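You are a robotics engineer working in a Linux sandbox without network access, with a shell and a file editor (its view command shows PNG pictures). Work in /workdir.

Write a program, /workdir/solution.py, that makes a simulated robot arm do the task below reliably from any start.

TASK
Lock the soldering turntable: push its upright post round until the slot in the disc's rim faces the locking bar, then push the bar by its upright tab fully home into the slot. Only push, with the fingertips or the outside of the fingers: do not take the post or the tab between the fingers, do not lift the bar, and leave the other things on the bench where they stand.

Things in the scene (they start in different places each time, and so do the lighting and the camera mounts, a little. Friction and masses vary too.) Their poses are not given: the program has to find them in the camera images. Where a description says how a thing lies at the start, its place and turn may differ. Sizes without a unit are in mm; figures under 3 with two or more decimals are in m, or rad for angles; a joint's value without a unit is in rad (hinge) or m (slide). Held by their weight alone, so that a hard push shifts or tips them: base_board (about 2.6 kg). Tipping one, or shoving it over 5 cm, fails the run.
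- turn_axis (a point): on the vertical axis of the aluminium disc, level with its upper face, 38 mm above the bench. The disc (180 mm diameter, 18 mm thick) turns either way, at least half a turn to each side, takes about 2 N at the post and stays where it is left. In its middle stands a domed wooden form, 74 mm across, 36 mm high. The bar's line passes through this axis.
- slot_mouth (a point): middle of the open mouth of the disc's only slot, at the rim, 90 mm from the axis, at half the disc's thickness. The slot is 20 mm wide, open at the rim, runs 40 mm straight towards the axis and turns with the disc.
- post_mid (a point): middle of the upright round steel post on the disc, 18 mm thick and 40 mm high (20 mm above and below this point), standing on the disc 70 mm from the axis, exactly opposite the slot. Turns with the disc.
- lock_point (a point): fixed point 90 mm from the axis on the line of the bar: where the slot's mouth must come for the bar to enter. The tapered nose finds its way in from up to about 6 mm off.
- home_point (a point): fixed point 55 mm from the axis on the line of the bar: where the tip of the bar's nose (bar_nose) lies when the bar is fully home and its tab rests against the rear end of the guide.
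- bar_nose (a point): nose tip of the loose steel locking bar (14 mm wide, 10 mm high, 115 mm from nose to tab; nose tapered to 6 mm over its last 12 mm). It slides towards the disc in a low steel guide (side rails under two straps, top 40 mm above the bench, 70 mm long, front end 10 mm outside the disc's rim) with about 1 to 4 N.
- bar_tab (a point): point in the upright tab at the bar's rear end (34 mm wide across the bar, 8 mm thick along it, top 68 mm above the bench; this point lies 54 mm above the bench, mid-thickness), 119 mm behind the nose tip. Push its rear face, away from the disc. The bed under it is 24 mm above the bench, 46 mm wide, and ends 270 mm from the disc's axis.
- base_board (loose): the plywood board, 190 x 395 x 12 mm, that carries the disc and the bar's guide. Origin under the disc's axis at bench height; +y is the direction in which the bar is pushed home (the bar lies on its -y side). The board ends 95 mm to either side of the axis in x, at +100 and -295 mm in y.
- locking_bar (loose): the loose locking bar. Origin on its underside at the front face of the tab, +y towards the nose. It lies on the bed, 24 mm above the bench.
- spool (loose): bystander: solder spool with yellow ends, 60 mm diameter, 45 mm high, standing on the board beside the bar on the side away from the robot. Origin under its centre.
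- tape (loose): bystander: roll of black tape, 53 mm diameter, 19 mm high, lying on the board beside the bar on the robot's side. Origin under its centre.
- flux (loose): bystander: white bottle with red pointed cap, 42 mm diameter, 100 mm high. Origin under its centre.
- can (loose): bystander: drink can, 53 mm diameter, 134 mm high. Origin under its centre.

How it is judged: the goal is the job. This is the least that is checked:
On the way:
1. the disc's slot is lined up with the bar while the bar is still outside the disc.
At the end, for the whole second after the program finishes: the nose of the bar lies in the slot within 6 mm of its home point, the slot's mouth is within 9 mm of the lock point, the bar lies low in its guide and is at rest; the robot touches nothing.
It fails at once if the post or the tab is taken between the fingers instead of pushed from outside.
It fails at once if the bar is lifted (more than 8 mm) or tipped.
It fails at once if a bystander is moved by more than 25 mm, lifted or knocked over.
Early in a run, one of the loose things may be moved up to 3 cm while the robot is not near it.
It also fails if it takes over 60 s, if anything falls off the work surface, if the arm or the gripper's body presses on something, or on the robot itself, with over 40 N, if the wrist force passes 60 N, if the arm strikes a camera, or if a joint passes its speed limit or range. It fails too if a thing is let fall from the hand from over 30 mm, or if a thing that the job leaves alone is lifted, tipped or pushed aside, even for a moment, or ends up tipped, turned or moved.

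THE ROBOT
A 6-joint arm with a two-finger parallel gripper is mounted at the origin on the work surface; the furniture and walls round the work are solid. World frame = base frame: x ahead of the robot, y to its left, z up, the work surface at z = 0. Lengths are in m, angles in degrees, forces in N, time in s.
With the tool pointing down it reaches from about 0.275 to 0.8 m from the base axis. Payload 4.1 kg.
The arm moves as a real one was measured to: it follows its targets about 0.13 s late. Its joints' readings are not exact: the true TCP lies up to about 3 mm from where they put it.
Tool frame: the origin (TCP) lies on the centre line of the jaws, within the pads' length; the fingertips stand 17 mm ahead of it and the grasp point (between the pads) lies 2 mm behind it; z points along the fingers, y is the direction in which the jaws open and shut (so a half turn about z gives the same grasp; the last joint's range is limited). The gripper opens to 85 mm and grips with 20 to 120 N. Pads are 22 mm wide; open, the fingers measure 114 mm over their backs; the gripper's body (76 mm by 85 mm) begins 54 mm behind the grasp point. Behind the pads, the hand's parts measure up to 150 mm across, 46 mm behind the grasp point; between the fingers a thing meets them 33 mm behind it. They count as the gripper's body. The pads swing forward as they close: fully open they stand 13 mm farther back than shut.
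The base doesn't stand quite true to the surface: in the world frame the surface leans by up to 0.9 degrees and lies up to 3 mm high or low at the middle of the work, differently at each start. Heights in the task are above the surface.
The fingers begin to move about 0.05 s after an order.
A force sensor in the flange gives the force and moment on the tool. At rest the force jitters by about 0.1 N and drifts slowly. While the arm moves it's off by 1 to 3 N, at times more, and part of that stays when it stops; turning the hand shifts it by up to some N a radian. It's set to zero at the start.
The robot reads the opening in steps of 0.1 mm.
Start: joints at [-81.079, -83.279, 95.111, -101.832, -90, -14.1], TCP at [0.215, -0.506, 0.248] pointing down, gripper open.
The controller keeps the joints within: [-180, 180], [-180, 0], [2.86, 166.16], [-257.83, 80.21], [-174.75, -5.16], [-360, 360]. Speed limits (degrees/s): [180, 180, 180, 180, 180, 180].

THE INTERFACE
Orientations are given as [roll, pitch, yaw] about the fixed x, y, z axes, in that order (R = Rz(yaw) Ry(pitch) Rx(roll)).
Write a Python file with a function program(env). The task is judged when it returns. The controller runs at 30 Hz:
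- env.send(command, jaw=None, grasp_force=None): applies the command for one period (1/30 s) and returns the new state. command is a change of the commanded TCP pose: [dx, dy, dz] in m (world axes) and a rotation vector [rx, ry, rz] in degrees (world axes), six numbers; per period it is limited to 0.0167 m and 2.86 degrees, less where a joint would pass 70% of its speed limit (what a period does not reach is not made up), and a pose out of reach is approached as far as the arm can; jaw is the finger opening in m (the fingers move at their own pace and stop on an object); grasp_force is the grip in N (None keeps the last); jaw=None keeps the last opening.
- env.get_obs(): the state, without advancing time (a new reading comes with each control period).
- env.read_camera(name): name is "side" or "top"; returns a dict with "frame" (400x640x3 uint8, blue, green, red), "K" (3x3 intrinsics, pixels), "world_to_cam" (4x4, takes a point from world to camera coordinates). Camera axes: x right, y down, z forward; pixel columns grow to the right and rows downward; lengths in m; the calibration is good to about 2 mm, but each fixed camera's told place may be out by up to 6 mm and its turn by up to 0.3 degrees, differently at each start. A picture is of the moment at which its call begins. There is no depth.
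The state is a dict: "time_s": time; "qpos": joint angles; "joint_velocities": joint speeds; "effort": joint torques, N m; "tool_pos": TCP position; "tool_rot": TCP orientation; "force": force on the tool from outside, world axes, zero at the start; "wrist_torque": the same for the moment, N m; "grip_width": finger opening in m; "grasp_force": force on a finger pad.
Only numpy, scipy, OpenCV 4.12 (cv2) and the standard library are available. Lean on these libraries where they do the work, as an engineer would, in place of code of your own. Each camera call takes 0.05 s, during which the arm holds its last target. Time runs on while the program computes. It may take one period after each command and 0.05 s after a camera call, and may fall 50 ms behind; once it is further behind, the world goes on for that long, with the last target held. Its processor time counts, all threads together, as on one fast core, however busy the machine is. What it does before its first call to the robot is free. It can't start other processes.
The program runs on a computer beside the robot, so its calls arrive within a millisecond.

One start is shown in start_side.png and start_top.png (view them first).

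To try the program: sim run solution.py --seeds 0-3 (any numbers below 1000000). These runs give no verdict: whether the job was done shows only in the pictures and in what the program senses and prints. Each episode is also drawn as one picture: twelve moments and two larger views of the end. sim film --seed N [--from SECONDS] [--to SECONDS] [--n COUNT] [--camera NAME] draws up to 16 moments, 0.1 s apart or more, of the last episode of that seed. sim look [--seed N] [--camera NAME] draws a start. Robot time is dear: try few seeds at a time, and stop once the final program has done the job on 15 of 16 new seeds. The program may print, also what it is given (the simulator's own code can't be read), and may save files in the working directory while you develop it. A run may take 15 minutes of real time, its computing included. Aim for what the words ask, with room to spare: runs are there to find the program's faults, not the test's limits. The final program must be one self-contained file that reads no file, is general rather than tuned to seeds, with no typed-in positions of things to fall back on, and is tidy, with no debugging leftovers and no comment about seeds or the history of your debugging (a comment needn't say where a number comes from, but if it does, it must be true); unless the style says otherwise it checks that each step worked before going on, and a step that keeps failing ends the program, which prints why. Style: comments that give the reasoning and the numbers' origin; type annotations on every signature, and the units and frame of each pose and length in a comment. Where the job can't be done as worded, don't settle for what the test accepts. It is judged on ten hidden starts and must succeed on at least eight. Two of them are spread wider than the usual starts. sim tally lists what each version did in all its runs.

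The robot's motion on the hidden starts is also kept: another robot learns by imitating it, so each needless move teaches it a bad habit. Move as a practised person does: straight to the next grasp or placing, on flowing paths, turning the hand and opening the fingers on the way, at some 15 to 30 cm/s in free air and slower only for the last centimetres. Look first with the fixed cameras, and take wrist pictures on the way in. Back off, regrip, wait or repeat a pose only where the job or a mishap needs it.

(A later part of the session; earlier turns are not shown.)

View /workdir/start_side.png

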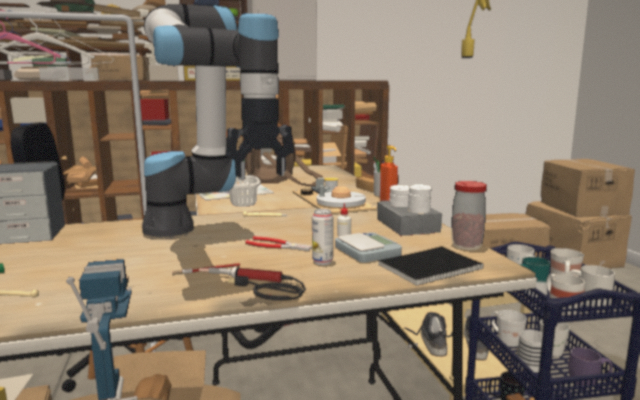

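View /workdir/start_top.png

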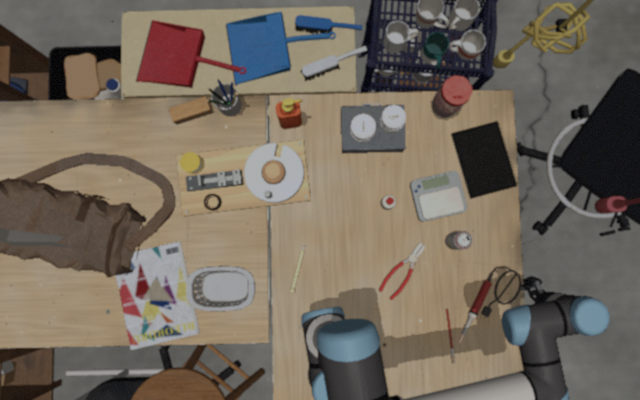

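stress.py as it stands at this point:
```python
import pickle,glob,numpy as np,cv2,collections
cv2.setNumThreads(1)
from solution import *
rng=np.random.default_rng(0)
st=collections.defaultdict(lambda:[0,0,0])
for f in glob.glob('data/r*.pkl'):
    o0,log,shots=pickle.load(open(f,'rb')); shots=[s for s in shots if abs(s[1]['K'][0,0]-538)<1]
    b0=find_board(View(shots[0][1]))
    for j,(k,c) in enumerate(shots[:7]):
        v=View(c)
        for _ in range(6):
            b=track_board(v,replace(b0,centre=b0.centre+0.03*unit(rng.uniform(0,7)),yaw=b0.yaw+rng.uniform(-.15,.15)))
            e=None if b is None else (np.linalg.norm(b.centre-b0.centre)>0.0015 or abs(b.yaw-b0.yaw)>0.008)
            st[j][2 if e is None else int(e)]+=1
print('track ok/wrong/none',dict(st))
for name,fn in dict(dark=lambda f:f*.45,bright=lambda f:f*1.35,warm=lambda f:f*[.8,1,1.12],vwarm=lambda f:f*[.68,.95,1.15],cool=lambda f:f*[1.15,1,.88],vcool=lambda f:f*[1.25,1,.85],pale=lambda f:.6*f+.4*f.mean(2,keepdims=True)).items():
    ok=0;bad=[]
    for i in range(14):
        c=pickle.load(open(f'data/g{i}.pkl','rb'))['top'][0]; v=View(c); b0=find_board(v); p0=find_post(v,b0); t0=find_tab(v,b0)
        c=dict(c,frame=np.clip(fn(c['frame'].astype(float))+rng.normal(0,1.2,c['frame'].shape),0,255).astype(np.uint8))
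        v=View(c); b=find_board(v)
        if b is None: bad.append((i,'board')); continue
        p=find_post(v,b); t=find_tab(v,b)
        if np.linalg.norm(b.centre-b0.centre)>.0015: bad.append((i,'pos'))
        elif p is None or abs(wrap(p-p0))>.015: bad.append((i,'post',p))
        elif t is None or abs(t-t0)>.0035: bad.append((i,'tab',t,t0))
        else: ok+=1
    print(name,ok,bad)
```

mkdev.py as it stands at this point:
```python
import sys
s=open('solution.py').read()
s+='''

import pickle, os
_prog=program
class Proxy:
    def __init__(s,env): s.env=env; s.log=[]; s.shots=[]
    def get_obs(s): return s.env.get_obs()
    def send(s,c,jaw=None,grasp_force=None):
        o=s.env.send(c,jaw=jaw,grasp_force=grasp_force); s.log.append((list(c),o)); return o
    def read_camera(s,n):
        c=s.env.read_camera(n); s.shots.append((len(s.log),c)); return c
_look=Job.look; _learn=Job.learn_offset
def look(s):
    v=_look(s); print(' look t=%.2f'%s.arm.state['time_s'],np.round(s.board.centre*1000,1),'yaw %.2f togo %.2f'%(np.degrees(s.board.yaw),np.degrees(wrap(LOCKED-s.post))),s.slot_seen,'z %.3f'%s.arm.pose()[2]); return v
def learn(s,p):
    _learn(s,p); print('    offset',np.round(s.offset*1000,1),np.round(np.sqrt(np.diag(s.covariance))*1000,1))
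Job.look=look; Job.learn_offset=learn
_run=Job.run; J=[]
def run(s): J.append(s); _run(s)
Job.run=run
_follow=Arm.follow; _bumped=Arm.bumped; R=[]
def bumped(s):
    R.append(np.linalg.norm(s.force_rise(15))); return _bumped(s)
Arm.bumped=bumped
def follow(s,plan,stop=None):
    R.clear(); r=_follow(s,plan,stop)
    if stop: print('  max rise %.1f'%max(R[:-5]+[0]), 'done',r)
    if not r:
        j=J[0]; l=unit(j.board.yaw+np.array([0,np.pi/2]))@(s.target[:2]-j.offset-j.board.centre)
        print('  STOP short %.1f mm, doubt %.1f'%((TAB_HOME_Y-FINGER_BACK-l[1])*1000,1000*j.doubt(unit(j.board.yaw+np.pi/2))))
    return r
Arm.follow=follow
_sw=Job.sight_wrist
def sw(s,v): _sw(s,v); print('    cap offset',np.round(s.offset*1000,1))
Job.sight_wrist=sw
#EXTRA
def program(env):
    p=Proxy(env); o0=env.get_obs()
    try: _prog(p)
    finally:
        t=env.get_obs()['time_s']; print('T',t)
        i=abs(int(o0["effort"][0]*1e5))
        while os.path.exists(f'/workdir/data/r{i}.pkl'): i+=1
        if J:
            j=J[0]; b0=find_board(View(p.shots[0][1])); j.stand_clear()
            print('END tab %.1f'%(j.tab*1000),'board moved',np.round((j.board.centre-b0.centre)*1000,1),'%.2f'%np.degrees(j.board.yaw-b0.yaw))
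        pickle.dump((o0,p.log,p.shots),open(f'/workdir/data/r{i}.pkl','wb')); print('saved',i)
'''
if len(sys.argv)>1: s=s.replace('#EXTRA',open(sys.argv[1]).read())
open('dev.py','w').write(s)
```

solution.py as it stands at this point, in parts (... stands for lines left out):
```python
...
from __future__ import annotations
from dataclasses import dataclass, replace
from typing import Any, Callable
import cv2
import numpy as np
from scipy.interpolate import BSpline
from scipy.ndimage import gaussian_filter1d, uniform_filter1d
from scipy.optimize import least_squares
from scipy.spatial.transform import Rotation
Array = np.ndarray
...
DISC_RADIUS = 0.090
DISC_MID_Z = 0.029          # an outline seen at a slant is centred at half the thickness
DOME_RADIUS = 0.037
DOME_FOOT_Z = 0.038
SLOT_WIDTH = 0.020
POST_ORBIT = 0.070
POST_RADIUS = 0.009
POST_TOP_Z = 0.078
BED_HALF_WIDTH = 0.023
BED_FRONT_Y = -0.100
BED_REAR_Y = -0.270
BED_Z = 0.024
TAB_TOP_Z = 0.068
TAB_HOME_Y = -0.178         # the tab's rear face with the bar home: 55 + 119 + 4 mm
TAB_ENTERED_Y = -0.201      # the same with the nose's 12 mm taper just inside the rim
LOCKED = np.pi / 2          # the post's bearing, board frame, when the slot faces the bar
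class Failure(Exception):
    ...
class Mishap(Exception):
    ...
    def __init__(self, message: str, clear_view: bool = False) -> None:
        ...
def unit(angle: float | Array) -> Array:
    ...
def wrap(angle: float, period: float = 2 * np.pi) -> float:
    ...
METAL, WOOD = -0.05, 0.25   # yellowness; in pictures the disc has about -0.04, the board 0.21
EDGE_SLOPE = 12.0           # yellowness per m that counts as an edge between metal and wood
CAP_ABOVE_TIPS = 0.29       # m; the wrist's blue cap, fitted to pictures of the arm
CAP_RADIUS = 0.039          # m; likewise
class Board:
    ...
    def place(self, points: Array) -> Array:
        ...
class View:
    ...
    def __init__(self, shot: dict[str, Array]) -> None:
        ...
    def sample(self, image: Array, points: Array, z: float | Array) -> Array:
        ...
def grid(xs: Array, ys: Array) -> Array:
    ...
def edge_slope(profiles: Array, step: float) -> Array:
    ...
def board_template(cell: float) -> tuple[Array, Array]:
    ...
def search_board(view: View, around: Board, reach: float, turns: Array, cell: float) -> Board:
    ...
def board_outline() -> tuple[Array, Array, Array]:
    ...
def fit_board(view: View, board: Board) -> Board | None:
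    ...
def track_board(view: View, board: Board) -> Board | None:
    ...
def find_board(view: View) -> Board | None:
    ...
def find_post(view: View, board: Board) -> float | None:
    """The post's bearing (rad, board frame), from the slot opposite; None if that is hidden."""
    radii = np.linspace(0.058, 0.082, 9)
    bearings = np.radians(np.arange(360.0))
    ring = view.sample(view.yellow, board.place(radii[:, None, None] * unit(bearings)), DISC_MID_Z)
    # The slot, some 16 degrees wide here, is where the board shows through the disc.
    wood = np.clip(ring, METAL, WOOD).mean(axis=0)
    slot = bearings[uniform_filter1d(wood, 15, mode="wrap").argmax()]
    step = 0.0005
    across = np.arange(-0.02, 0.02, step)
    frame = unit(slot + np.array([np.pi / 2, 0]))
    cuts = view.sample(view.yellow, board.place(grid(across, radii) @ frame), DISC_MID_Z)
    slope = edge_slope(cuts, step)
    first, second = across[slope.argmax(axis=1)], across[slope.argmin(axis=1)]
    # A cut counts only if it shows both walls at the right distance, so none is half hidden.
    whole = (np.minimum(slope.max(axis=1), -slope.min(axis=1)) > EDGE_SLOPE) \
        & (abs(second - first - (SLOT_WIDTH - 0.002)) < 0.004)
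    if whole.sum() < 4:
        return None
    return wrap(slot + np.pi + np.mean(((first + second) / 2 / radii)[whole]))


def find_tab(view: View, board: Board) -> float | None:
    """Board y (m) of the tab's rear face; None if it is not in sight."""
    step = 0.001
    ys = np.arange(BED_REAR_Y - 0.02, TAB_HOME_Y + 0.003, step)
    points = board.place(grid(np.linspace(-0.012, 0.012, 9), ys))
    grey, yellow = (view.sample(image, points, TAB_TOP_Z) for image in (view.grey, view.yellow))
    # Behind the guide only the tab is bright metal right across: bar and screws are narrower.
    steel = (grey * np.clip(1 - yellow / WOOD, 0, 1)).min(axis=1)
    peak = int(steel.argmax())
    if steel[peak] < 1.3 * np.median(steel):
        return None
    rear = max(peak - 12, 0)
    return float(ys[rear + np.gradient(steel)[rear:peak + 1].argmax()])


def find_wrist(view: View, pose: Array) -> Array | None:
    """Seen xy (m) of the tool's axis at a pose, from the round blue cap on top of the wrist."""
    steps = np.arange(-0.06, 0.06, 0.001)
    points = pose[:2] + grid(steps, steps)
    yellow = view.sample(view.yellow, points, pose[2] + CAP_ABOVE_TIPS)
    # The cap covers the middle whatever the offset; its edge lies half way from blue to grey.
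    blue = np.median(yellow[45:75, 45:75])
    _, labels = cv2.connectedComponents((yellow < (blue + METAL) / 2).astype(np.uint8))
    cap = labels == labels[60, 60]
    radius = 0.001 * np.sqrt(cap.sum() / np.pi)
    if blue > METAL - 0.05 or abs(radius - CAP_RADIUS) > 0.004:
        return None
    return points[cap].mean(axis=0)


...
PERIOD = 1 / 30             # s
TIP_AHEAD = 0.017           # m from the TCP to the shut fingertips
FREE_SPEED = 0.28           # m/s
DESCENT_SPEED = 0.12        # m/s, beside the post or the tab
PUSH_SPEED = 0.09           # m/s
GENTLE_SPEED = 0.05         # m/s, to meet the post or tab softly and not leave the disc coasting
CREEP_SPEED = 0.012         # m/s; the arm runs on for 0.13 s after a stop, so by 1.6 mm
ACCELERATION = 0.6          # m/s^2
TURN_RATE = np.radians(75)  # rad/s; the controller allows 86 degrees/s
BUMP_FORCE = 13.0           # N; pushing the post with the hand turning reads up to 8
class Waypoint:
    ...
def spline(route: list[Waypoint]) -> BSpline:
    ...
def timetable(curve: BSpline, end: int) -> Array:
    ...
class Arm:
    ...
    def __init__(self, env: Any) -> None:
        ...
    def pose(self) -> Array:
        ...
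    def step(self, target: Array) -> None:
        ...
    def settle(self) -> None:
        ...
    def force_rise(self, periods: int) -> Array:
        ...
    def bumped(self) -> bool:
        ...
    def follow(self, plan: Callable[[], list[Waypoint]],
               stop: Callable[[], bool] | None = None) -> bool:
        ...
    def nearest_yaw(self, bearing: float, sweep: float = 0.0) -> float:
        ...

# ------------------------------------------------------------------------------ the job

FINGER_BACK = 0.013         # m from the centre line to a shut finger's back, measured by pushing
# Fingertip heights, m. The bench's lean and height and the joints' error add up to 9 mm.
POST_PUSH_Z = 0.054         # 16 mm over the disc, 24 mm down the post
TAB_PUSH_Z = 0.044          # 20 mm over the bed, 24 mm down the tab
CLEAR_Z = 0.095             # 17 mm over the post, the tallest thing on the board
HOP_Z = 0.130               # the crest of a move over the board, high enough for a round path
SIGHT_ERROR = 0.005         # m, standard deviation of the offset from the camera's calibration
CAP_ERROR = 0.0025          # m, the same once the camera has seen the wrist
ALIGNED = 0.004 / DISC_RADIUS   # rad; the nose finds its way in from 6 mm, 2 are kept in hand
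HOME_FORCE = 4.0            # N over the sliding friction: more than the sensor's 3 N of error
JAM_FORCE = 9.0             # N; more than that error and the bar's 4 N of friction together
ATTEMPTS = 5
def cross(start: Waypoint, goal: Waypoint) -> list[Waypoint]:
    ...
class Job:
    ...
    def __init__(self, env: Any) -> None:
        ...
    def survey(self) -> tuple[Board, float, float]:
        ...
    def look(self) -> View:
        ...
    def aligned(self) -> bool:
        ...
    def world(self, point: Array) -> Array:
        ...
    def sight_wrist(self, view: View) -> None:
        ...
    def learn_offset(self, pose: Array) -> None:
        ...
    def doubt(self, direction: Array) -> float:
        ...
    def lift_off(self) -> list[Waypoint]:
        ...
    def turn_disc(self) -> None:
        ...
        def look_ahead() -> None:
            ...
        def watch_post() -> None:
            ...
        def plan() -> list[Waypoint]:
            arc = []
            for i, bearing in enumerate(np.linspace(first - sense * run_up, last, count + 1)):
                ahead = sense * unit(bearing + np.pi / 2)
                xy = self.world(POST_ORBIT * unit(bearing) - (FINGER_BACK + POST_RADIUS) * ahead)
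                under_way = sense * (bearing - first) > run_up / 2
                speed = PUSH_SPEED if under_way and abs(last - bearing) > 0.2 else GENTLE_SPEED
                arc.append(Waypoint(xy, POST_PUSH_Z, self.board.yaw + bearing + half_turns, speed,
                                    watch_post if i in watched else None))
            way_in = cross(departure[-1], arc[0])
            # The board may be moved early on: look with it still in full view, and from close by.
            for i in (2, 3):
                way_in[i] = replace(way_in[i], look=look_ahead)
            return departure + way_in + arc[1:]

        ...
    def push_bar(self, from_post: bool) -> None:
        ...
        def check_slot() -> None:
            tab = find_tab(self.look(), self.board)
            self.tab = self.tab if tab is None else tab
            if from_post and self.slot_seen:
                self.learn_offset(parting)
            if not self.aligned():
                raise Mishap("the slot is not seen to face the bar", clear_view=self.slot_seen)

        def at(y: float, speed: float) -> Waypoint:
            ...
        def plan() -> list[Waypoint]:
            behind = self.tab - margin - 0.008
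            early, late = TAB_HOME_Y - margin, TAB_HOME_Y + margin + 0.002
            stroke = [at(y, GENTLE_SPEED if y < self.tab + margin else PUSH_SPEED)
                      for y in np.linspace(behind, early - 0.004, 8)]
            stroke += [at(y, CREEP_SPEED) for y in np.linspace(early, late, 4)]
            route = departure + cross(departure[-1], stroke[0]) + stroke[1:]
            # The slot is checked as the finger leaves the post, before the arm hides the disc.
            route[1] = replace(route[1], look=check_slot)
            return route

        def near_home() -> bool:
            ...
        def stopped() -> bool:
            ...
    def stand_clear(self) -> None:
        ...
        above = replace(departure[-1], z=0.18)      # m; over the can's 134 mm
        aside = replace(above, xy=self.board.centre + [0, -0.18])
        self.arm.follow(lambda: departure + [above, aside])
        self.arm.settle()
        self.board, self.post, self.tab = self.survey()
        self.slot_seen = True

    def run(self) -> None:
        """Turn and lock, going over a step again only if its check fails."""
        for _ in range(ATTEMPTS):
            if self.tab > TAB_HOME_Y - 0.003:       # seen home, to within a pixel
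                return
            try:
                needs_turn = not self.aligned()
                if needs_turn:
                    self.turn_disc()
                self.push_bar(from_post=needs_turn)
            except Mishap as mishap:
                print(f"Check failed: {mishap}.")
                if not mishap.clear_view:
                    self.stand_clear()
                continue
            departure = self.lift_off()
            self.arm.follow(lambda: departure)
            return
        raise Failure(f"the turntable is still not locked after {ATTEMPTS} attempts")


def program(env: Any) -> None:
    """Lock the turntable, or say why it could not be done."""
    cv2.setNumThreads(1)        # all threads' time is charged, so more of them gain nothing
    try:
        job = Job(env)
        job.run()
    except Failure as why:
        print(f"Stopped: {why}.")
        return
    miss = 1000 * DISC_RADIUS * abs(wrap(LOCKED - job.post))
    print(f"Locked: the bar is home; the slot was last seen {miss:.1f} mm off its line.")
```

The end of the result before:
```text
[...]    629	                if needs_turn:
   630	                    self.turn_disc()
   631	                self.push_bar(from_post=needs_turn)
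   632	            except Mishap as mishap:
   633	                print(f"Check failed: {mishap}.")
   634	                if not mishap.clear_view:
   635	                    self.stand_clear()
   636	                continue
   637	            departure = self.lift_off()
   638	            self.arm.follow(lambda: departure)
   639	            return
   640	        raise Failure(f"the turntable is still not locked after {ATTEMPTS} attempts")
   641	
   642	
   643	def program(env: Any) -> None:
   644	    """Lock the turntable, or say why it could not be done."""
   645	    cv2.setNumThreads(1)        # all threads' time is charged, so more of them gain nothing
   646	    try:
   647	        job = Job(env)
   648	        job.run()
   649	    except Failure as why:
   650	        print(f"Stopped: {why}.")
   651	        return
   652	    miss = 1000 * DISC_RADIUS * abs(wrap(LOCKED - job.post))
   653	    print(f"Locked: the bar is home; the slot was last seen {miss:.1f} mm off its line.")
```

```bash
cd /workdir; python3 - <<'E'
s=open('solution.py').read()
def rep(a,b):
    global s
    assert s.count(a)==1,(s.count(a),a); s=s.replace(a,b)
rep("CLEAR_Z = 0.095             # 17 mm over the post, the tallest thing on the board","CLEAR_Z = POST_TOP_Z + 0.017    # the post is the tallest thing on the board")
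rep("""            self.tab = self.tab if tab is None else tab
""","""            if tab is not None:     # of two sightings the rearmost is the safe one to land behind
                self.tab = min(self.tab, tab)
""")
rep("""    # A cut counts only if it shows both walls at the right distance, so none is half hidden.
    whole = (np.minimum(slope.max(axis=1), -slope.min(axis=1)) > EDGE_SLOPE) \\
        & (abs(second - first - (SLOT_WIDTH - 0.002)) < 0.004)
""","""    # A cut counts only if it shows both walls at the right distance, so none is half hidden.
    # Blur and the slanting view take about 2 mm off the width.
    sharp = np.minimum(slope.max(axis=1), -slope.min(axis=1)) > EDGE_SLOPE
    whole = sharp & (abs(second - first - (SLOT_WIDTH - 0.002)) < 0.004)
""")
rep("""    rear = max(peak - 12, 0)
""","""    rear = max(peak - 12, 0)        # the tab is 8 mm thick, so its rear edge is within 12 steps
""")
rep("""    # The cap covers the middle whatever the offset; its edge lies half way from blue to grey.
""","""    # The cap covers the middle 3 cm whatever the offset; its edge is half way from blue to grey.
""")
rep("""                under_way = sense""","""                # Gently until the post is surely met, and again for the last 0.2 rad (14 mm).
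                under_way = sense""")
rep("""            behind = self.tab - margin - 0.008
""","""            # Board y (m) of the pushing face: come down, meet the tab, push, then feel for home.
            behind = self.tab - margin - 0.008
""")
rep('''    def run(self) -> None:
        """Turn and lock, going over a step again only if its check fails."""''','''    def run(self) -> str:
        """Turn and lock, repeating a step only if its check fails. Returns the evidence."""''')
rep("""within a pixel
                return
""","""within a pixel
                return "the tab is seen against the guide"
""")
rep("""            self.arm.follow(lambda: departure)
            return
""","""            self.arm.follow(lambda: departure)
            miss = 1000 * DISC_RADIUS * abs(wrap(LOCKED - self.post))
            return f"the slot was {miss:.1f} mm off the bar's line and the tab met the guide"
""")
a=s.index("        job = Job(env)")
s=s[:a]+'''        print(f"Locked: {Job(env).run()}.")
    except Failure as why:
        print(f"Stopped: {why}.")
'''
open('solution.py','w').write(s)
E
sed -i 's/J.append(s); _run(s)/J.append(s); return _run(s)/' mkdev.py
python3 - <<'E'
import pickle,glob,numpy as np
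from solution import *
for f in sorted(glob.glob('data/r*.pkl')):
    o0,log,shots=pickle.load(open(f,'rb')); shots=[s for s in shots if abs(s[1]['K'][0,0]-538)<1]
    out=[]
    for k,c in (shots[0],shots[min(6,len(shots)-1)]):
        v=View(c); b=find_board(v)
        if b is None: continue
        ys=np.arange(-.29,-.175,.001); P=b.place(grid(np.linspace(-.012,.012,9),ys))
        st=(v.sample(v.grey,P,.068)*np.clip(1-v.sample(v.yellow,P,.068)/WOOD,0,1)).min(1); p=st.argmax()
        t=find_tab(v,b)
        out.append((t and round(t*1000),round(float(st[p]/st[abs(np.arange(len(st))-p)>12].max()),2),round(float(st[p]/np.median(st)),2)))
    print(f,out)
E
sed -n 275,400p solution.py; awk 'length>100' solution.py; python3 -m pyflakes solution.py
```

```text
data/r0.pkl [(-234, 1.58, 1.73), (-234, 1.62, 1.72)]
data/r1.pkl [(-234, 1.58, 1.73), (-234, 1.62, 1.72)]
data/r14002.pkl [(-232, 1.7, 1.8), (-233, 1.73, 1.81)]
data/r14998.pkl [(-230, 1.48, 1.53), (-230, 1.49, 1.52)]
data/r16750.pkl [(-238, 1.86, 1.99), (-238, 1.84, 1.98)]
data/r2.pkl [(-227, 1.47, 1.61), (-228, 1.46, 1.6)]
data/r29694.pkl [(-229, 1.61, 1.66), (-229, 1.59, 1.64)]
data/r3.pkl [(-237, 1.81, 1.9), (-237, 1.82, 1.89)]
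data/r37206.pkl [(-228, 1.59, 1.86), (-228, 1.58, 1.82)]
data/r3877.pkl [(-246, 1.82, 2.29), (-246, 1.86, 2.28)]
data/r3878.pkl [(-246, 1.82, 2.29), (-246, 1.85, 2.26)]
data/r3879.pkl [(-246, 1.82, 2.29), (-246, 1.86, 2.29)]
data/r4.pkl [(-228, 1.63, 1.68), (-227, 1.58, 1.69)]
data/r5.pkl [(-245, 1.62, 2.11), (-245, 1.57, 2.09)]
data/r5538.pkl [(-228, 1.89, 1.95), (-229, 1.89, 1.98)]
data/r5539.pkl [(-228, 1.89, 1.95), (-228, 1.89, 1.94)]
data/r6.pkl [(-232, 1.63, 1.71), (-179, 1.57, 1.63)]
data/r7.pkl [(-248, 1.74, 1.83), (-248, 1.73, 1.81)]
data/r9841.pkl [(-229, 1.85, 2.01), (-231, 1.86, 2.01)]
data/r9842.pkl [(-229, 1.85, 2.01), (-230, 1.85, 2.0)]
TURN_RATE = np.radians(75)  # rad/s; the controller allows 86 degrees/s
BUMP_FORCE = 13.0           # N; pushing the post with the hand turning reads up to 8


@dataclass(frozen=True)
class Waypoint:
    """A control point of a path."""
    xy: Array               # world, m
    z: float                # height of the fingertips, m
    yaw: float              # rad, not wrapped
    speed: float            # m/s, the most allowed here
    look: Callable[[], None] | None = None      # called in passing


def spline(route: list[Waypoint]) -> BSpline:
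    """A smooth curve of [pose, speed], from the first waypoint at 0 to the last at its index."""
    points = np.array([[*w.xy, w.z, w.yaw, w.speed] for w in route])
    points = np.pad(points, ((1, 1), (0, 0)), mode="reflect", reflect_type="odd")
    return BSpline(np.arange(-3, len(route) + 3), points, 3)


def timetable(curve: BSpline, end: int) -> Array:
    """The curve's parameter at each control period, within the speed and acceleration limits."""
    s = np.linspace(0, end, 60 * end + 1)
    points = curve(s)
    # A turn of the hand counts as the travel it gives a point at the post's radius.
    moves = np.diff(points[:, :4], axis=0) * [1, 1, 1, POST_ORBIT]
    lengths = np.linalg.norm(moves, axis=1) + 1e-9
    headings = moves / lengths[:, None]
    bend = np.linalg.norm(np.gradient(headings, axis=0), axis=1) / lengths
    limit = np.minimum.reduce([
        points[1:, 4] / (np.linalg.norm(headings[:, :3], axis=1) + 1e-9),
        TURN_RATE * POST_ORBIT / (abs(headings[:, 3]) + 1e-9),
        np.sqrt(ACCELERATION / (bend + 1e-9))])
    squared = np.concatenate([[0], np.clip(limit[:-1], CREEP_SPEED / 2, 1) ** 2, [0]])
    # v^2 may change by no more than 2 a per metre, going forwards and going backwards.
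    gain = 2 * ACCELERATION * np.concatenate([[0], np.cumsum(lengths)])
    squared = np.minimum.accumulate(squared - gain) + gain
    squared = np.minimum.accumulate((squared + gain)[::-1])[::-1] - gain
    speed = np.sqrt(np.maximum(squared, 0))
    times = np.concatenate([[0], np.cumsum(2 * lengths / (speed[:-1] + speed[1:] + 1e-6))])
    return np.interp(np.arange(PERIOD, times[-1] + PERIOD, PERIOD), times, s)


class Arm:
    """The arm, kept pointing down with the fingers shut."""

    def __init__(self, env: Any) -> None:
        self.env = env
        self.state = env.get_obs()
        self.target = self.pose()       # the commanded pose
        self.forces = [self.state["force"]]

    def pose(self) -> Array:
        """The pose as the joints report it."""
        rotation = Rotation.from_euler("xyz", self.state["tool_rot"], degrees=True)
        tip = self.state["tool_pos"] + rotation.apply([0, 0, TIP_AHEAD])
        return np.append(tip, np.radians(self.state["tool_rot"][2]))

    def step(self, target: Array) -> None:
        """Command a pose for one period."""
        change = target - self.target
        # Kept inside the controller's limits, so that self.target stays what it was sent.
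        change /= max(1, np.linalg.norm(change[:3]) / 0.016, abs(change[3]) / np.radians(2.8))
        self.state = self.env.send([*change[:3], 0, 0, np.degrees(change[3])], jaw=0.0)
        self.target = self.target + change
        self.forces.append(self.state["force"])

    def settle(self) -> None:
        """Hold the target for 0.2 s, so that the arm catches up with it."""
        for _ in range(6):
            self.step(self.target)

    def force_rise(self, periods: int) -> Array:
        """The force (N, world) above that of some periods ago, which is free of the drift.

        Medians on both sides drop single spikes, such as the tap on first meeting the post.
        """
        earlier = self.forces[-periods - 3:][:7]
        return np.median(self.forces[-3:], axis=0) - np.median(earlier, axis=0)

    def bumped(self) -> bool:
        """Whether the hand has met something in the last half second that does not give way."""
        return bool(np.linalg.norm(self.force_rise(15)) > BUMP_FORCE)

    def follow(self, plan: Callable[[], list[Waypoint]],
               stop: Callable[[], bool] | None = None) -> bool:
        """Run along a route, planning it anew after each look. False if stop() ended it."""
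        route = plan()
        curve = spline(route)
        looks = [(index, w.look) for index, w in enumerate(route) if w.look]
        lag = np.zeros(4)       # from the newest plan to the pose sent; fades, so there is no jump
        for s in timetable(curve, len(route) - 1):
            lag *= 0.8
            self.step(curve(s)[:4] + lag)
            if stop and stop():
                # The arm trails its target: call the target back, or it would press on.
                self.step(np.append(self.pose()[:3], self.target[3]))
                return False
            if looks and s >= looks[0][0]:
                looks.pop(0)[1]()
                curve = spline(plan())
                lag = self.target - curve(s)[:4]
        while np.linalg.norm(lag[:3]) > 0.0002:
            lag *= 0.6
            self.step(curve(len(route) - 1)[:4] + lag)
        return True

    def nearest_yaw(self, bearing: float, sweep: float = 0.0) -> float:
        """The yaw (rad) along a bearing, either way round, that is the least turn from here.

        The last joint stands at the base joint's angle minus the yaw and ends at 360 degrees;
        yaws within 300, also after a further sweep (rad), leave the base joint 60.
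        """
        yaws = wrap(bearing, np.pi) + np.pi * np.arange(-2, 3)
        yaws = yaws[np.maximum(abs(yaws), abs(yaws + sweep)) < np.radians(300)]
        return float(yaws[abs(yaws - self.target[3]).argmin()])


# ------------------------------------------------------------------------------ the job

FINGER_BACK = 0.013         # m from the centre line to a shut finger's back, measured by pushing
# Fingertip heights, m. The bench's lean and height and the joints' error add up to 9 mm.
POST_PUSH_Z = 0.054         # 16 mm over the disc, 24 mm down the post
TAB_PUSH_Z = 0.044          # 20 mm over the bed, 24 mm down the tab
CLEAR_Z = POST_TOP_Z + 0.017    # the post is the tallest thing on the board
```

```bash
cd /workdir; sed -i 's/if steel\[peak\] < 1.3 \* np.median(steel):/if steel[peak] < 1.15 * np.median(steel):     # a tab in view gives 1.5 or more/' solution.py
python3 - <<'E'
import pickle,glob,numpy as np
from solution import *
for f in sorted(glob.glob('data/r*.pkl')):
    o0,log,shots=pickle.load(open(f,'rb')); b=find_board(View(shots[0][1])); fw=unit(b.yaw+np.pi/2)
    F=np.array([o['force'][:2] for c,o in log])@-fw; z=np.array([o['tool_pos'][2]-.017 for c,o in log])
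    k=np.nonzero(z<.0455)[0]
    if not len(k): continue
    r=np.array([np.median(F[i-2:i+1])-np.median(F[i-9:i-2]) for i in k]); p=len(r)-25+r[-25:].argmax()
    print(f,'peak %.1f'%r[p],'before %.1f'%r[max(p-25,0):p-6].max())
E
sim run solution.py --seeds 100-107
```

```text
data/r1.pkl peak 9.3 before 0.9
data/r14002.pkl peak 8.5 before 0.8
data/r14998.pkl peak 9.3 before 1.2
data/r16750.pkl peak 7.8 before 1.2
data/r2.pkl peak 7.2 before 1.6
data/r29694.pkl peak 9.1 before 0.7
data/r3.pkl peak 6.0 before 1.0
data/r37206.pkl peak 7.8 before 1.5
data/r3877.pkl peak 7.5 before 0.5
data/r3878.pkl peak 7.2 before 1.1
data/r3879.pkl peak 8.5 before 0.5
data/r4.pkl peak 7.8 before 0.5
data/r5.pkl peak 7.0 before 1.1
data/r5539.pkl peak 7.7 before 0.5
data/r6.pkl peak 6.0 before 0.9
data/r7.pkl peak 5.0 before 1.6
data/r9841.pkl peak 6.9 before 0.9
data/r9842.pkl peak 8.5 before 1.0
seed 100: ran (10.17 s)
  peaks (forces smoothed over 0.04 s; joint_speed as a share of its limit): {'wrist_N': 10.52, 'joint_speed': 0.42}
  printed:
    Locked: the slot was 0.9 mm off the bar's line and the tab met the guide.
seed 101: ran (11.65 s)
  peaks (forces smoothed over 0.04 s; joint_speed as a share of its limit): {'wrist_N': 8.64, 'joint_speed': 0.35}
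  printed:
    Locked: the slot was 0.2 mm off the bar's line and the tab met the guide.
seed 102: ran (11.72 s)
  peaks (forces smoothed over 0.04 s; joint_speed as a share of its limit): {'wrist_N': 9.29, 'joint_speed': 0.58}
  printed:
    Locked: the slot was 0.6 mm off the bar's line and the tab met the guide.
seed 103: ran (10.75 s)
  peaks (forces smoothed over 0.04 s; joint_speed as a share of its limit): {'wrist_N': 9.57, 'joint_speed': 0.6}
  printed:
    Locked: the slot was 0.4 mm off the bar's line and the tab met the guide.
seed 104: ran (12.12 s)
  peaks (forces smoothed over 0.04 s; joint_speed as a share of its limit): {'wrist_N': 9.49, 'joint_speed': 0.35}
  printed:
    Locked: the slot was 1.5 mm off the bar's line and the tab met the guide.
seed 105: ran (12.48 s)
  peaks (forces smoothed over 0.04 s; joint_speed as a share of its limit): {'wrist_N': 10.25, 'joint_speed': 0.35}
  printed:
    Locked: the slot was 0.3 mm off the bar's line and the tab met the guide.
seed 106: ran (10.67 s)
  peaks (forces smoothed over 0.04 s; joint_speed as a share of its limit): {'wrist_N': 9.32, 'joint_speed': 0.42}
  printed:
    Locked: the slot was 0.2 mm off the bar's line and the tab met the guide.
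seed 107: ran (12.25 s)
  peaks (forces smoothed over 0.04 s; joint_speed as a share of its limit): {'wrist_N': 11.76, 'joint_speed': 0.39}
  printed:
    Locked: the slot was 0.7 mm off the bar's line and the tab met the guide.
seed 100 drawn, picture: /workdir/pics/film_51_100.png
seed 101 drawn, picture: /workdir/pics/film_51_101.png
seed 102 drawn, picture: /workdir/pics/film_51_102.png
seed 103 drawn, picture: /workdir/pics/film_51_103.png
seed 104 drawn, picture: /workdir/pics/film_51_104.png
seed 105 drawn, picture: /workdir/pics/film_51_105.png
seed 106 drawn, picture: /workdir/pics/film_51_106.png
seed 107 drawn, picture: /workdir/pics/film_51_107.png
8 run
```

```bash
cd /workdir; sim run solution.py --seeds 108-115 | grep -v drawn; python3 - <<'E'
import cv2,glob,numpy as np
t=[]
for s in range(100,116):
    im=cv2.imread(sorted(glob.glob(f'pics/film_*_{s}.png'))[-1])[675+130:675+310,140:400]
    im=cv2.resize(im,None,fx=1.85,fy=1.85,interpolation=cv2.INTER_CUBIC); cv2.putText(im,str(s),(5,20),0,.7,(0,0,255),2); t.append(im)
cv2.imwrite('o.png',np.vstack([np.hstack(t[i:i+4]) for i in range(0,16,4)]))
E
sim tally | tail -8
```

View /workdir/o.png

```text
seed 108: ran (11.45 s)
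  peaks (forces smoothed over 0.04 s; joint_speed as a share of its limit): {'wrist_N': 8.83, 'joint_speed': 0.39}
  printed:
    Locked: the slot was 0.9 mm off the bar's line and the tab met the guide.
seed 109: ran (12.25 s)
  peaks (forces smoothed over 0.04 s; joint_speed as a share of its limit): {'wrist_N': 7.44, 'joint_speed': 0.57}
  printed:
    Locked: the slot was 1.2 mm off the bar's line and the tab met the guide.
seed 110: ran (11.58 s)
  peaks (forces smoothed over 0.04 s; joint_speed as a share of its limit): {'wrist_N': 9.51, 'joint_speed': 0.39}
  printed:
    Locked: the slot was 0.8 mm off the bar's line and the tab met the guide.
seed 111: ran (11.05 s)
  peaks (forces smoothed over 0.04 s; joint_speed as a share of its limit): {'wrist_N': 9.64, 'joint_speed': 0.59}
  printed:
    Locked: the slot was 1.3 mm off the bar's line and the tab met the guide.
seed 112: ran (10.98 s)
  peaks (forces smoothed over 0.04 s; joint_speed as a share of its limit): {'wrist_N': 8.82, 'joint_speed': 0.56}
  printed:
    Locked: the slot was 0.4 mm off the bar's line and the tab met the guide.
seed 113: ran (12.05 s)
  peaks (forces smoothed over 0.04 s; joint_speed as a share of its limit): {'wrist_N': 9.8, 'joint_speed': 0.38}
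  printed:
    Locked: the slot was 1.0 mm off the bar's line and the tab met the guide.
seed 114: ran (12.52 s)
  peaks (forces smoothed over 0.04 s; joint_speed as a share of its limit): {'wrist_N': 8.28, 'joint_speed': 0.44}
  printed:
    Locked: the slot was 0.7 mm off the bar's line and the tab met the guide.
seed 115: ran (10.93 s)
  peaks (forces smoothed over 0.04 s; joint_speed as a share of its limit): {'wrist_N': 8.94, 'joint_speed': 0.56}
  printed:
    Locked: the slot was 1.1 mm off the bar's line and the tab met the guide.
8 run
version 5, dev.py: 6 runs, on seeds 2-7; peak wrist force 8 N, highest fall 0 mm, largest shift of a thing to be left alone 0 mm
version 6, dev.py: 6 runs, on seeds 8-13; peak wrist force 10 N, highest fall 0 mm, largest shift of a thing to be left alone 0 mm
version 7, dev.py: 2 runs, on seeds 11-12; peak wrist force 11 N, highest fall 0 mm, largest shift of a thing to be left alone 28 mm
version 8, dev.py: 1 runs, on seeds 14; peak wrist force 4 N, highest fall 0 mm, largest shift of a thing to be left alone 0 mm
version 9, dev.py: 1 runs, on seeds 15; peak wrist force 13 N, highest fall 0 mm, largest shift of a thing to be left alone 10 mm
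version 10, dev.py: 1 runs, on seeds 11; peak wrist force 10 N, highest fall 0 mm, largest shift of a thing to be left alone 0 mm
version 11, dev.py: 1 runs, on seeds 14; peak wrist force 8 N, highest fall 0 mm, largest shift of a thing to be left alone 0 mm
version 12, solution.py as it stands: 16 runs, on seeds 100-115; peak wrist force 12 N, highest fall 0 mm, largest shift of a thing to be left alone 1 mm
```

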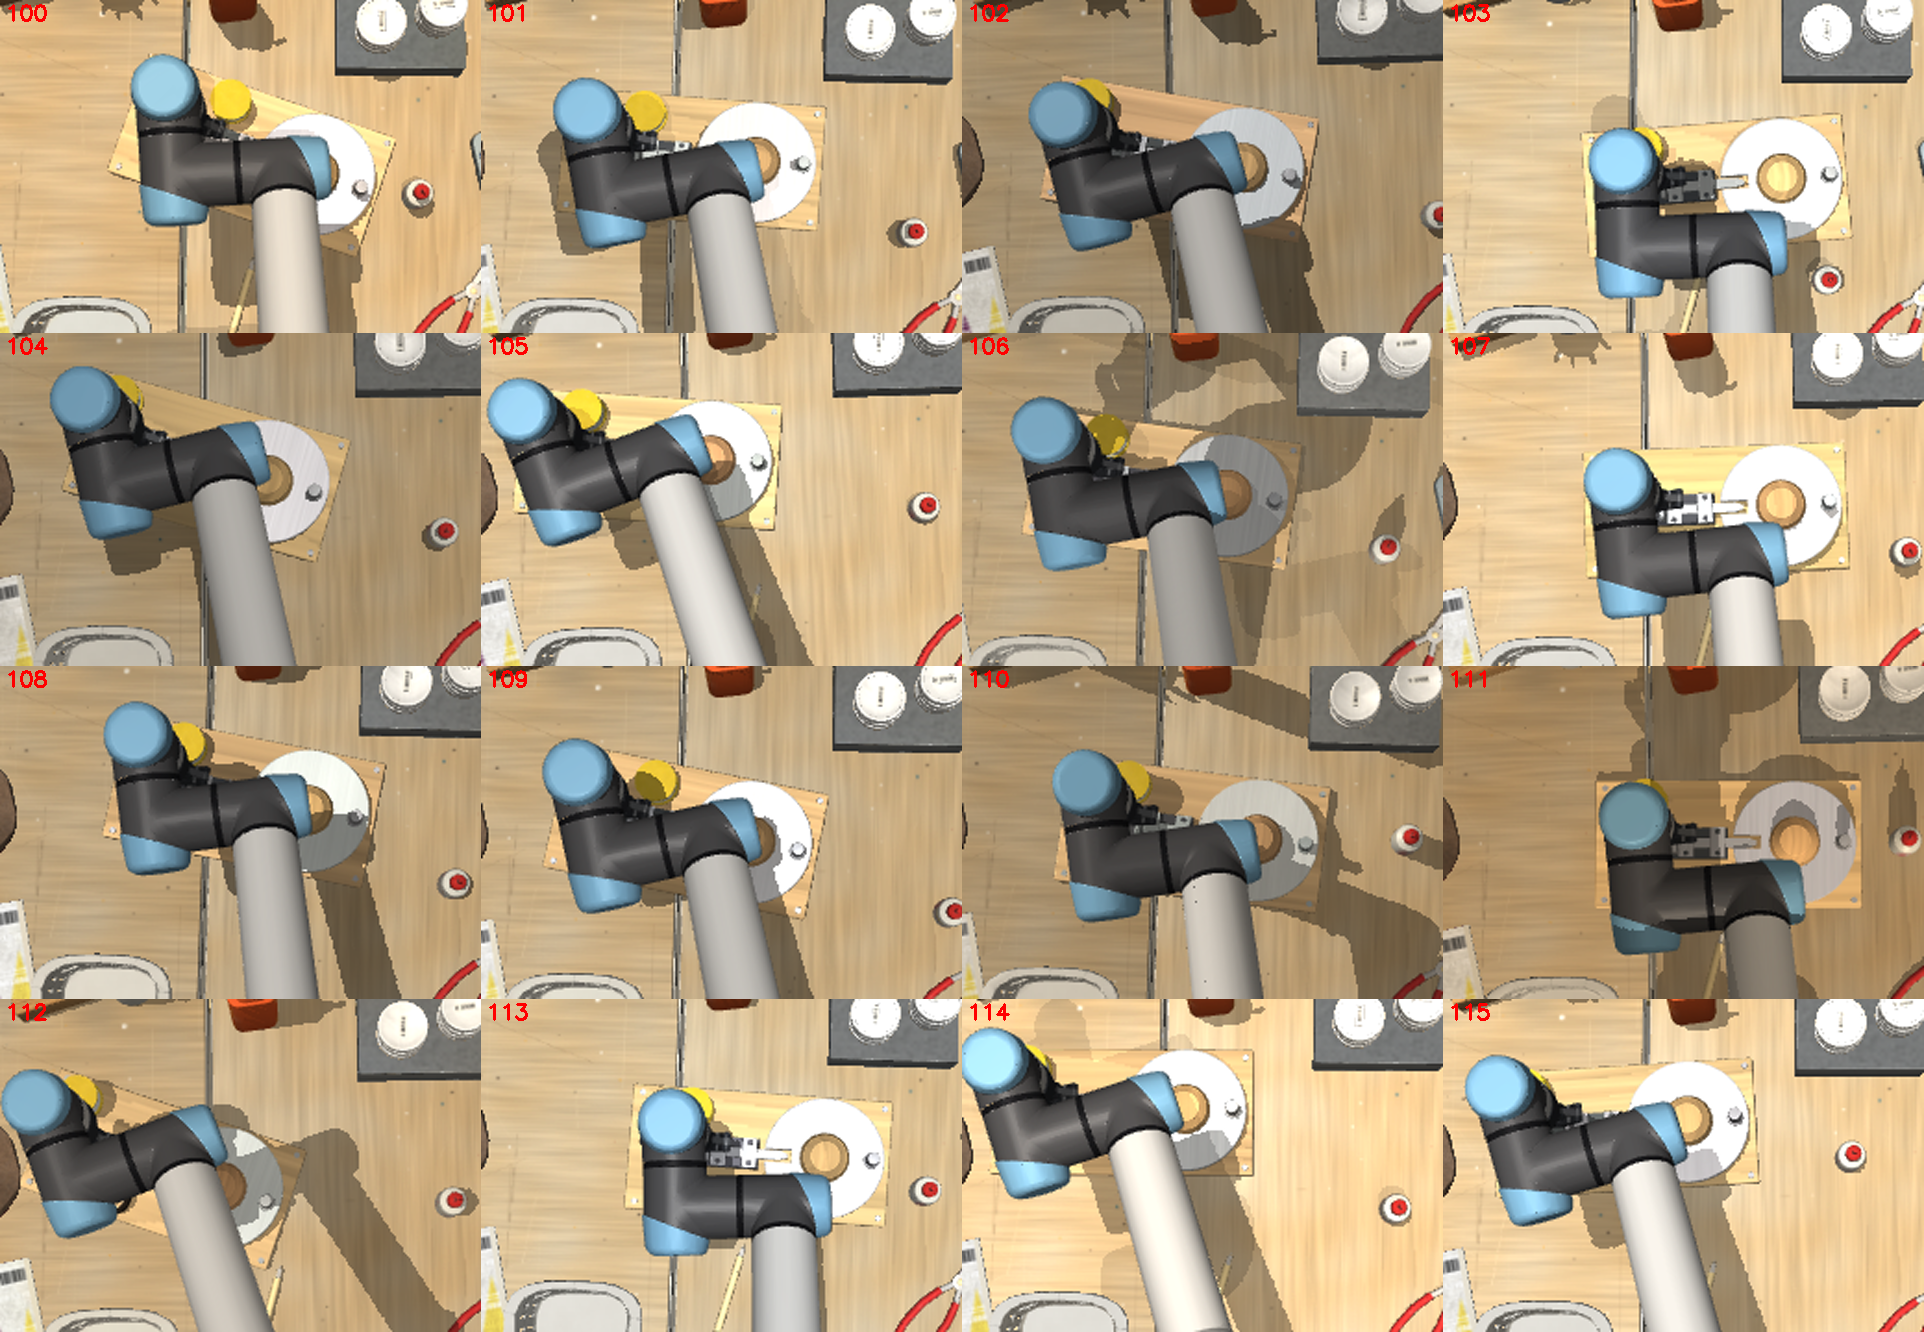

